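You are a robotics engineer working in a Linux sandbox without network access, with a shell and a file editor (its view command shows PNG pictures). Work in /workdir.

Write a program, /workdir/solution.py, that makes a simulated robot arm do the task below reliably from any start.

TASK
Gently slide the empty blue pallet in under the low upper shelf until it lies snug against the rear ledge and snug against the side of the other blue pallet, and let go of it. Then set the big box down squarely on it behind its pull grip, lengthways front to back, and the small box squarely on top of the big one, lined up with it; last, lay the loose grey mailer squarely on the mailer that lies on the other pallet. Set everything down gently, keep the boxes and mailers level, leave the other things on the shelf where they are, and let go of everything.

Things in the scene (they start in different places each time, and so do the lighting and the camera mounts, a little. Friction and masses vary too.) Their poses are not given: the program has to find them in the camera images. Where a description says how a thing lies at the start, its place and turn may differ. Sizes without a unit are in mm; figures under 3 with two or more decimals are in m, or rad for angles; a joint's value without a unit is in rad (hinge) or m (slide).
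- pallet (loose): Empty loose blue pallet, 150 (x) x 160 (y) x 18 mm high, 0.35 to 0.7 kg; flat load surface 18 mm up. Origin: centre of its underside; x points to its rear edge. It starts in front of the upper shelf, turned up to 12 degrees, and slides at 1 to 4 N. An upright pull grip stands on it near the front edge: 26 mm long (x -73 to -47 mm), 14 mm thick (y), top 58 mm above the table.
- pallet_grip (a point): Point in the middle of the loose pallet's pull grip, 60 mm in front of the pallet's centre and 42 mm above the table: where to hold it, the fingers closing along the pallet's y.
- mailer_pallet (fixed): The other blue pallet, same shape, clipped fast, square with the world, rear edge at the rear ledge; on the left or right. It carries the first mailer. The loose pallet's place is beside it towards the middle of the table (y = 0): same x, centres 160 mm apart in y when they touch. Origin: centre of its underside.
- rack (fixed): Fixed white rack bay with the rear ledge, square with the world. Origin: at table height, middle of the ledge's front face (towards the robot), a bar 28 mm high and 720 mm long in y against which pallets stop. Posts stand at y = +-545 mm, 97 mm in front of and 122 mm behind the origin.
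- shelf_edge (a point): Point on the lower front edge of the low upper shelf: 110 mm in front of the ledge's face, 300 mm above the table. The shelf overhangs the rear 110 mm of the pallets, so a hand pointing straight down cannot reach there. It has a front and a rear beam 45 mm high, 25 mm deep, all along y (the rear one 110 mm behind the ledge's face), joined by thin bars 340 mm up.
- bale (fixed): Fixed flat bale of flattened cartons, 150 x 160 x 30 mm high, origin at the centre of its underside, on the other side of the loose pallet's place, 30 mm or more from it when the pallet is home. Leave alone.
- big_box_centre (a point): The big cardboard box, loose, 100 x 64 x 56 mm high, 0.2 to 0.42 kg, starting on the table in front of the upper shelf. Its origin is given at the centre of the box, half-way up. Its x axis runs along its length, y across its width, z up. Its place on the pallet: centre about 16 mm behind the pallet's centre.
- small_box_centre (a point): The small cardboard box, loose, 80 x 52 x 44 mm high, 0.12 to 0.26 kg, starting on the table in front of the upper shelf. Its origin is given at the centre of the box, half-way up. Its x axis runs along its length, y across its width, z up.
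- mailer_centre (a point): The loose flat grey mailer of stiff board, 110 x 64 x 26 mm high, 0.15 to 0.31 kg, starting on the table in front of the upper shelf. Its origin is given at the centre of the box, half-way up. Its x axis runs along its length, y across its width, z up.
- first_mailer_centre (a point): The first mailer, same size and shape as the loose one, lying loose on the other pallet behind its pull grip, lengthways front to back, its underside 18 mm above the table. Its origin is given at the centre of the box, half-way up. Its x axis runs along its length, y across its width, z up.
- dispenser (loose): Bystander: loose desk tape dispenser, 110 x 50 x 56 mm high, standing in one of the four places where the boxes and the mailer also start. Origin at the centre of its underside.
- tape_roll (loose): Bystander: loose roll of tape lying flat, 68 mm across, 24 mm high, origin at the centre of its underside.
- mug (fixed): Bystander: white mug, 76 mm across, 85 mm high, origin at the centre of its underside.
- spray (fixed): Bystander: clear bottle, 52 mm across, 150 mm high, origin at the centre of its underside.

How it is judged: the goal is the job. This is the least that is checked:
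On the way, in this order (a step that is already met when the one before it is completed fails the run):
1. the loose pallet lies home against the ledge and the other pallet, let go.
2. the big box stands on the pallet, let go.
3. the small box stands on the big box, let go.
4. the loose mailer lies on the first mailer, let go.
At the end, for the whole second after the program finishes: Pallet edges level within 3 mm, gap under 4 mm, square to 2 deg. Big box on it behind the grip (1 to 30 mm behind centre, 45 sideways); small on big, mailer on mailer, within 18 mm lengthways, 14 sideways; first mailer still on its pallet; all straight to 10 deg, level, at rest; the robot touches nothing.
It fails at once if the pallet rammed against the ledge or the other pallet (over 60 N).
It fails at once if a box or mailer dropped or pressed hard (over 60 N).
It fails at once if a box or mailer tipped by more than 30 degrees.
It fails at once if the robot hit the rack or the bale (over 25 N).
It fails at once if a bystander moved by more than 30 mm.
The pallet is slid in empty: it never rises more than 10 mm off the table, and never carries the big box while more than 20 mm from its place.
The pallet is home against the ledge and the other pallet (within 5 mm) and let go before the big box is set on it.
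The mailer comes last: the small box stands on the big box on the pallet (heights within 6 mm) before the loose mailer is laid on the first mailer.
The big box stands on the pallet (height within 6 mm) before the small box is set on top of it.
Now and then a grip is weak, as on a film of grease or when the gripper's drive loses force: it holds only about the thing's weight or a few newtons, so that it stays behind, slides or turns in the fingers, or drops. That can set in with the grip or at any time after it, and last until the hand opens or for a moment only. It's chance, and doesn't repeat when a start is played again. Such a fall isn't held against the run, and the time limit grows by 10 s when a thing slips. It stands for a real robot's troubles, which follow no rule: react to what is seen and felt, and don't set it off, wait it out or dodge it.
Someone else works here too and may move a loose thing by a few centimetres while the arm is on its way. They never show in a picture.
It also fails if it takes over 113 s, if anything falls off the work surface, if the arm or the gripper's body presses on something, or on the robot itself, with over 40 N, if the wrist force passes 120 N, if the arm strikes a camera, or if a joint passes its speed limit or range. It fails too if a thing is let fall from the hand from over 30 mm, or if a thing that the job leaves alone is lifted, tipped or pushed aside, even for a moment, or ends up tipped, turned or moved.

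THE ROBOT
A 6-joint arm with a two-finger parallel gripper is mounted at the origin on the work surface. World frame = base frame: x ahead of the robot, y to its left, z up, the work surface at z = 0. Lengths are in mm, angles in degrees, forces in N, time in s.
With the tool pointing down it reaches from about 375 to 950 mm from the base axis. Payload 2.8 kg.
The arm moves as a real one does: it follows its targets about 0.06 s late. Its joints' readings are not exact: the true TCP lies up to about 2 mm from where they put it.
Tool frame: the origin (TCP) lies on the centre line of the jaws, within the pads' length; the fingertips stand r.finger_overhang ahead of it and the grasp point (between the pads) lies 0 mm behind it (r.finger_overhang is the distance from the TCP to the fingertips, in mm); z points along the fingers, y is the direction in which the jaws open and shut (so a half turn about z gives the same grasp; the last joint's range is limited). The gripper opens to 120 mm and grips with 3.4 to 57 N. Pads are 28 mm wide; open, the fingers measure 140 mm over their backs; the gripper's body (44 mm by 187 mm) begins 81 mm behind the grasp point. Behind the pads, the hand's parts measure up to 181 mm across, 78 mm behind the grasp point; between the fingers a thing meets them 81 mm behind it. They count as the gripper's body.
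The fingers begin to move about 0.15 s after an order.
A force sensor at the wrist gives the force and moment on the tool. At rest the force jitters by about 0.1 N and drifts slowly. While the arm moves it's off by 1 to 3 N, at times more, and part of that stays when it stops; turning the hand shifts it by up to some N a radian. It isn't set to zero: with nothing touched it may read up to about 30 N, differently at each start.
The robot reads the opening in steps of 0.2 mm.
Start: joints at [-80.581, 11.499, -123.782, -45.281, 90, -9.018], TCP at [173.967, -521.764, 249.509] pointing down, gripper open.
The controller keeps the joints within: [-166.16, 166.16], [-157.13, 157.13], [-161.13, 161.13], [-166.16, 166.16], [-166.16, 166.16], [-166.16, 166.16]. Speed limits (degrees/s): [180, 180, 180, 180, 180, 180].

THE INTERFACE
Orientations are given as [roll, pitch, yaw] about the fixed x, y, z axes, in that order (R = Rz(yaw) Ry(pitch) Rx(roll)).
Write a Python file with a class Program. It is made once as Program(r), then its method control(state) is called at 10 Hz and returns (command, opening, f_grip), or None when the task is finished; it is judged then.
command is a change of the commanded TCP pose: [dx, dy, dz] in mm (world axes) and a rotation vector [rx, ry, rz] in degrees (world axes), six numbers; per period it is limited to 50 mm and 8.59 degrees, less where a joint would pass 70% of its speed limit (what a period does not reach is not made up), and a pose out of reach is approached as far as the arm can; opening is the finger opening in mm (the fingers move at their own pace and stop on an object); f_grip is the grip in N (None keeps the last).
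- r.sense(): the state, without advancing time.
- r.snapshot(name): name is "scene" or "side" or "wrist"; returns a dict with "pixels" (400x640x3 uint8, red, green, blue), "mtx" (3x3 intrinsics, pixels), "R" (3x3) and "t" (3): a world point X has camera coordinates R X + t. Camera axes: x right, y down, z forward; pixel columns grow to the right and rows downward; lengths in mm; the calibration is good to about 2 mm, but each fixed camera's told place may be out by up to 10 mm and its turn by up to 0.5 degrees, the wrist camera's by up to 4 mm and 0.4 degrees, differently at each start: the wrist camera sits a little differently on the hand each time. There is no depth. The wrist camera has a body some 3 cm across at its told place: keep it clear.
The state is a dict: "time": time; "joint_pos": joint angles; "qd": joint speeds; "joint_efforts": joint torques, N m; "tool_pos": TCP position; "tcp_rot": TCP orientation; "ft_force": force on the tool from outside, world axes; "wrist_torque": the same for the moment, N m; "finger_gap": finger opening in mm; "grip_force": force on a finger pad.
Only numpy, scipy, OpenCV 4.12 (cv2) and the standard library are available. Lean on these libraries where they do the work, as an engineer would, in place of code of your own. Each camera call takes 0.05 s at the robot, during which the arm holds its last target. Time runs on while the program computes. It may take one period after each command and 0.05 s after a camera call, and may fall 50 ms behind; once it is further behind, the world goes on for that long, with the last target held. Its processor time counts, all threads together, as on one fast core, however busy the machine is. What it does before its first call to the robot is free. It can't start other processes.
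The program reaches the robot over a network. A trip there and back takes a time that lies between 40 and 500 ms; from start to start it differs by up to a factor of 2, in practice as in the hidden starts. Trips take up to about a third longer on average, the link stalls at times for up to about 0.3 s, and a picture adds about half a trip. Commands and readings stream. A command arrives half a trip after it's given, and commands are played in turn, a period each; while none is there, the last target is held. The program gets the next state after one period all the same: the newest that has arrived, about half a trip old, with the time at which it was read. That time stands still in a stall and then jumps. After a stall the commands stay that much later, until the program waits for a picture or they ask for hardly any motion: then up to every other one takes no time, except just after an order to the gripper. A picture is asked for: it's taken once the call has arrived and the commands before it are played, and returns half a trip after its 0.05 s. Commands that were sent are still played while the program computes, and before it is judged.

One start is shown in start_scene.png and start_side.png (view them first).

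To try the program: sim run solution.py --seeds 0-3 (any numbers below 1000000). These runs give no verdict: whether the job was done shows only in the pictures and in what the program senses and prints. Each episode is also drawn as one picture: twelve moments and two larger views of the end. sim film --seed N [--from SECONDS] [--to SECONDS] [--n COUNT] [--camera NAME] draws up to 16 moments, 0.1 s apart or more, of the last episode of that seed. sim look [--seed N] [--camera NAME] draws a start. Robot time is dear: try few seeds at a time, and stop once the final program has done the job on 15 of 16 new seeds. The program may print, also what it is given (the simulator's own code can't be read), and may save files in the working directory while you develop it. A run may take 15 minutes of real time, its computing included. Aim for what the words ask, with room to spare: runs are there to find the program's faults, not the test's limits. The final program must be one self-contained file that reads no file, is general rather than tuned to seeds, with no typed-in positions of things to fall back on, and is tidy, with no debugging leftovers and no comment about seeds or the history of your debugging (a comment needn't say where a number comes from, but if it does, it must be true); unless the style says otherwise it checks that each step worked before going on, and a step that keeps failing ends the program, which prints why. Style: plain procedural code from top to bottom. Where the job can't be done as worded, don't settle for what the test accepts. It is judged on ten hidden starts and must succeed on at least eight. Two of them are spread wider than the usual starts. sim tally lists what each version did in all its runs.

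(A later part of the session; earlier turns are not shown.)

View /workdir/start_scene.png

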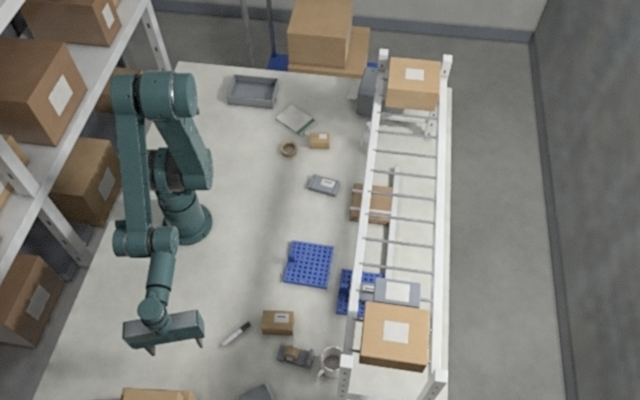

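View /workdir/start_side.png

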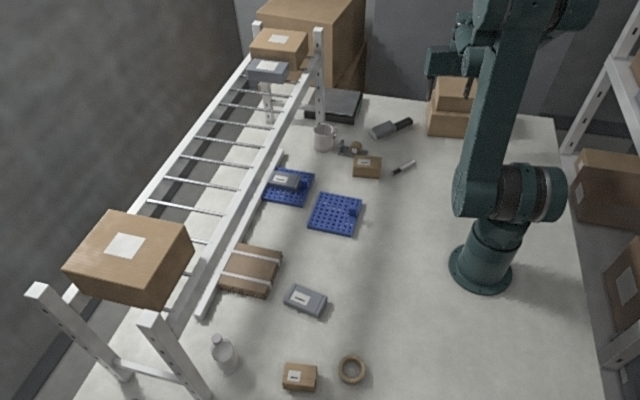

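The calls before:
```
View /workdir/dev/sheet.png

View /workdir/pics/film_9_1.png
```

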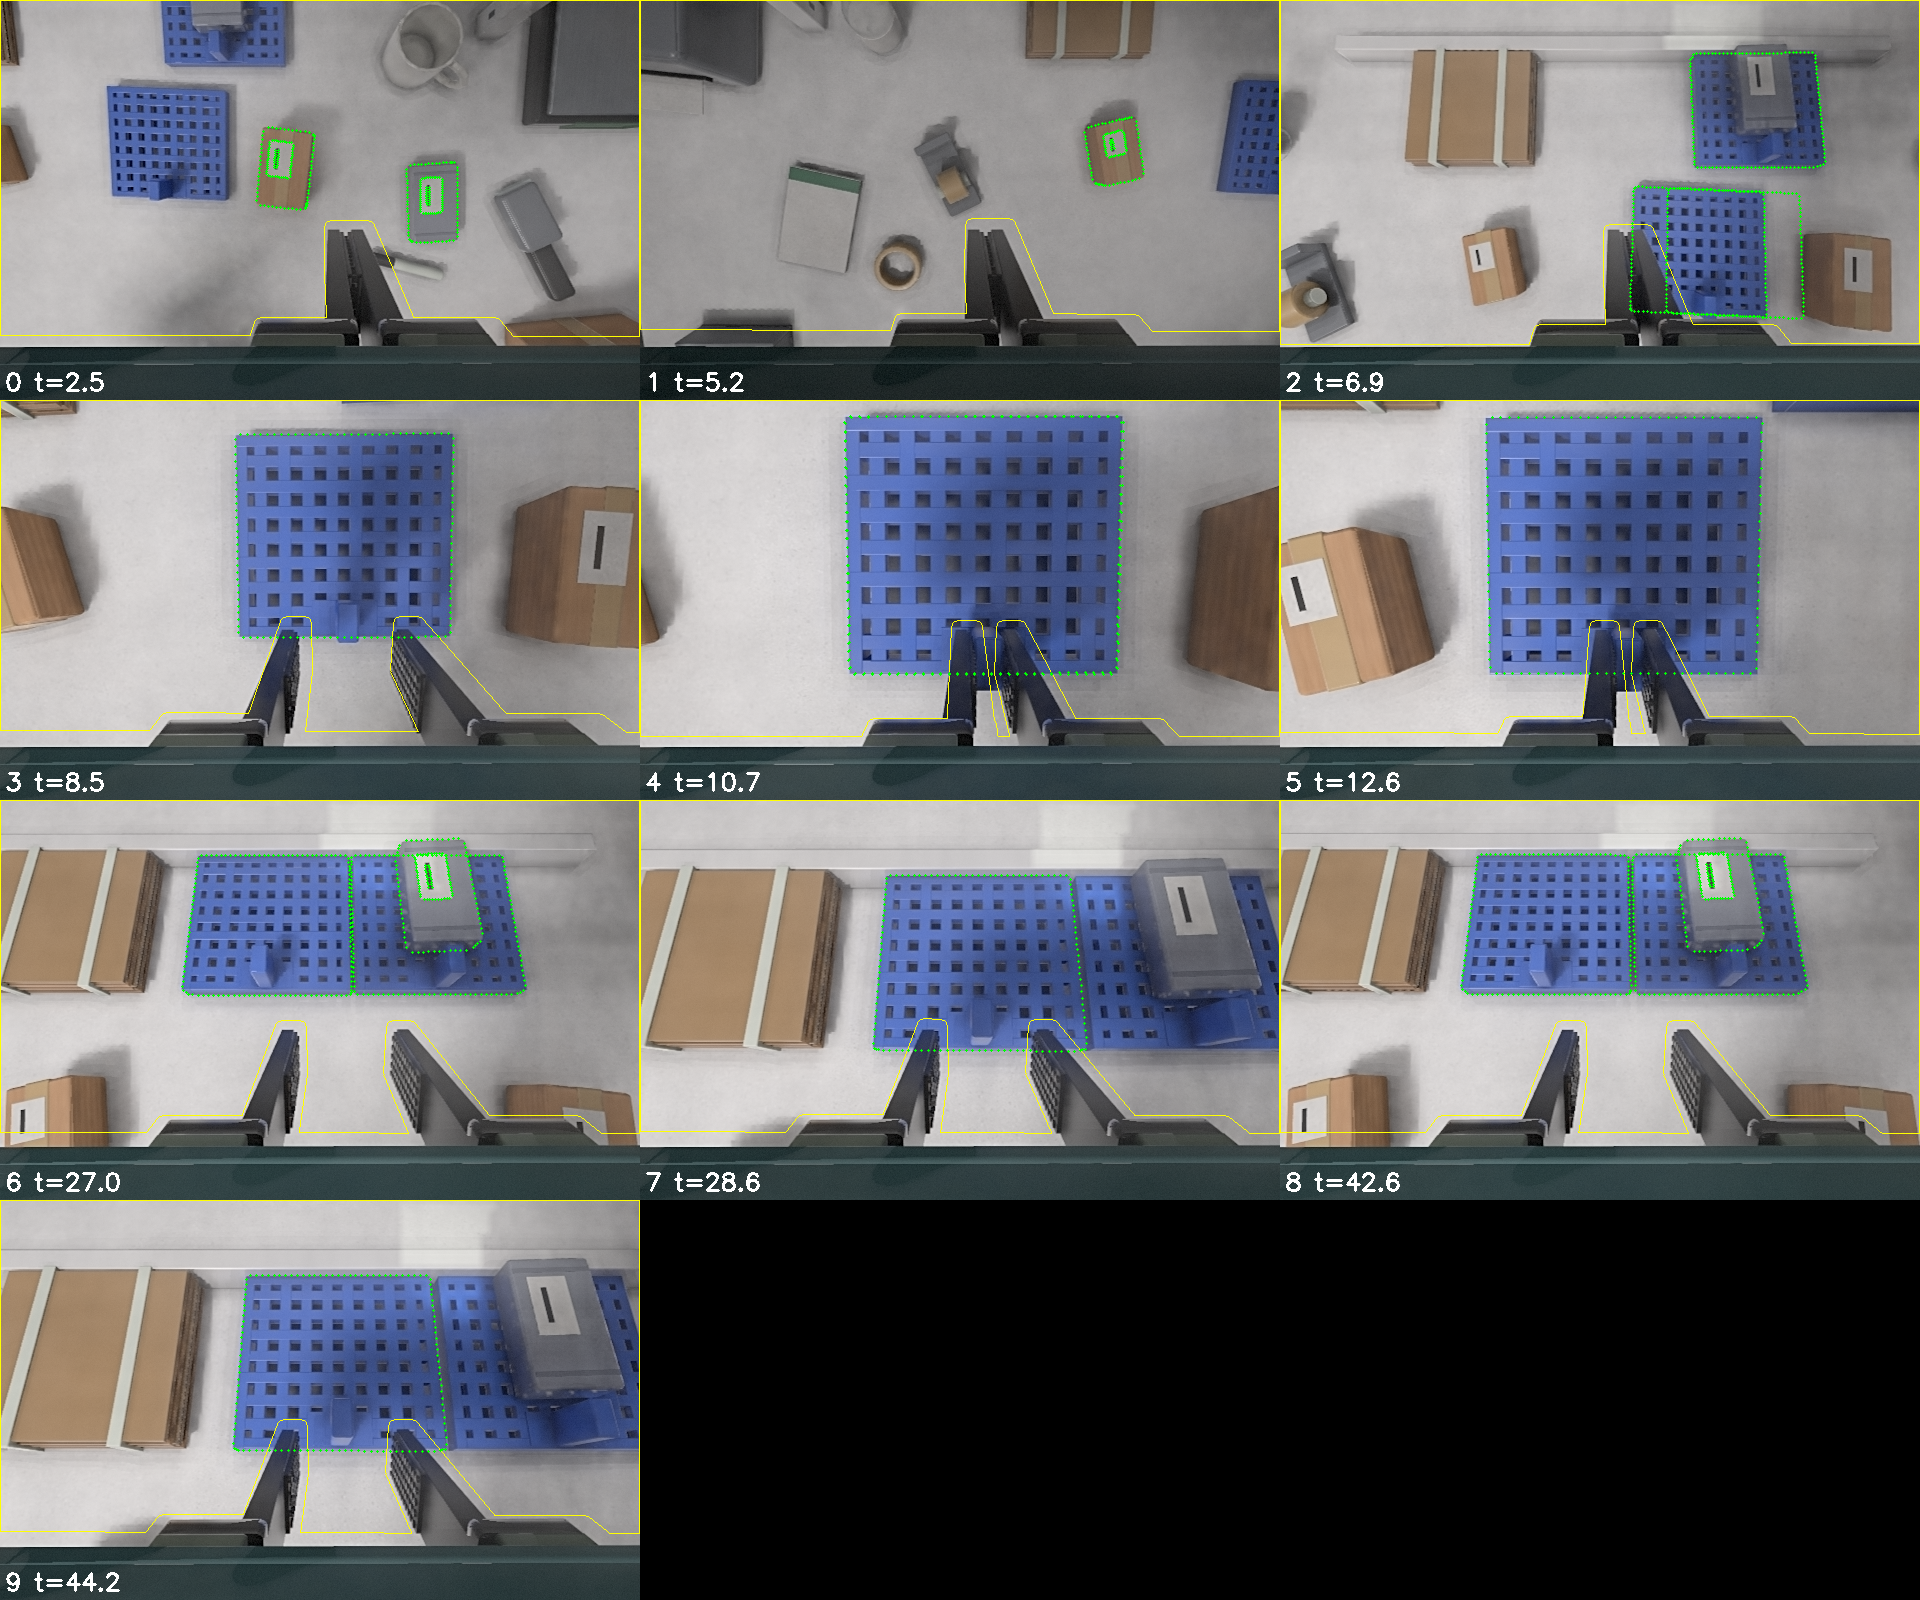

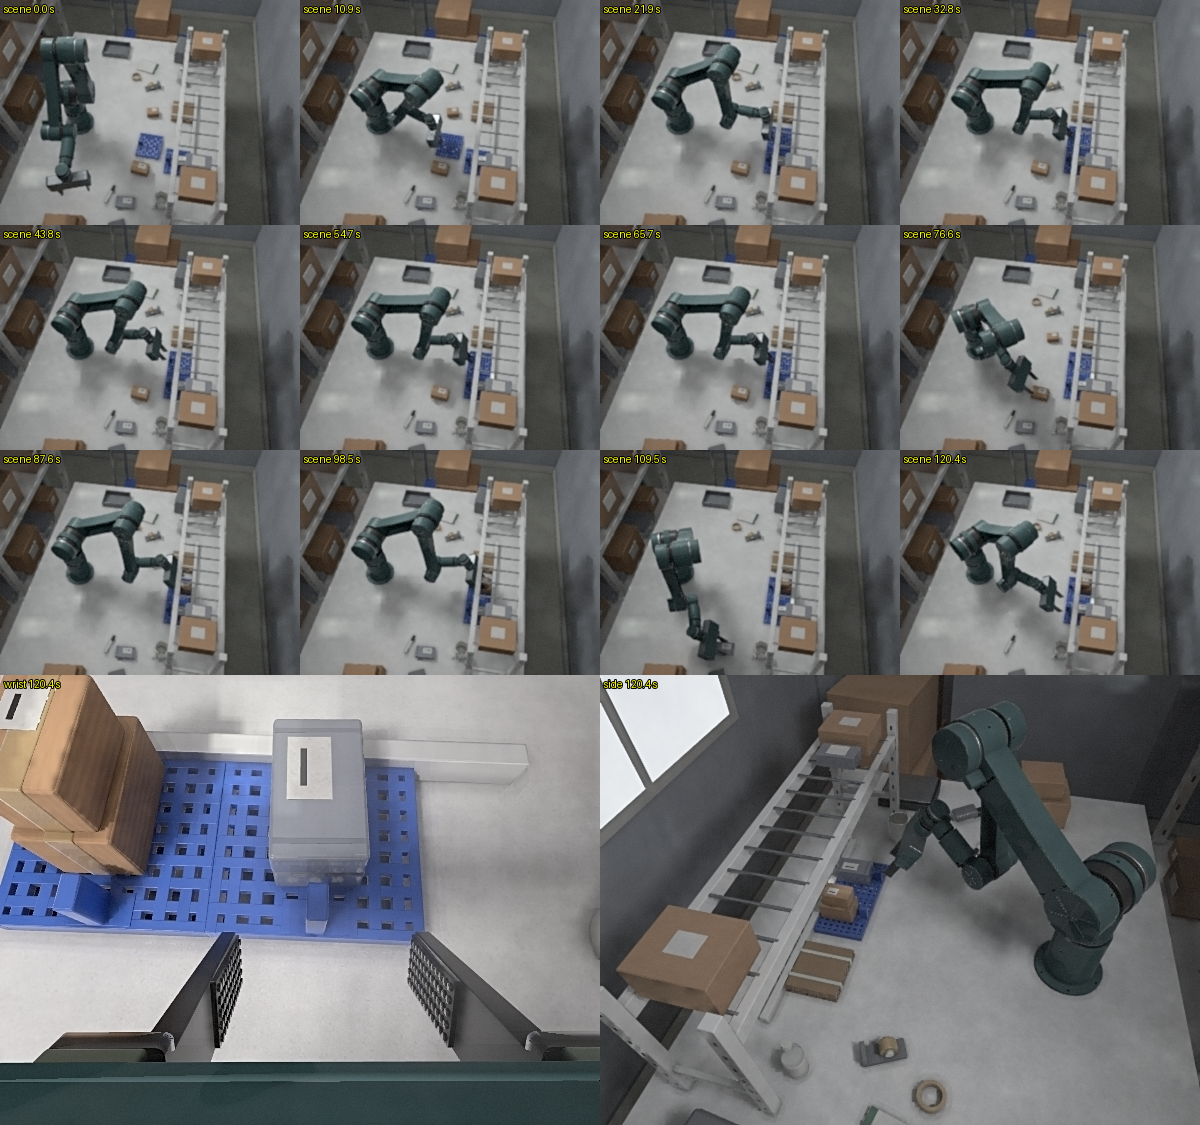

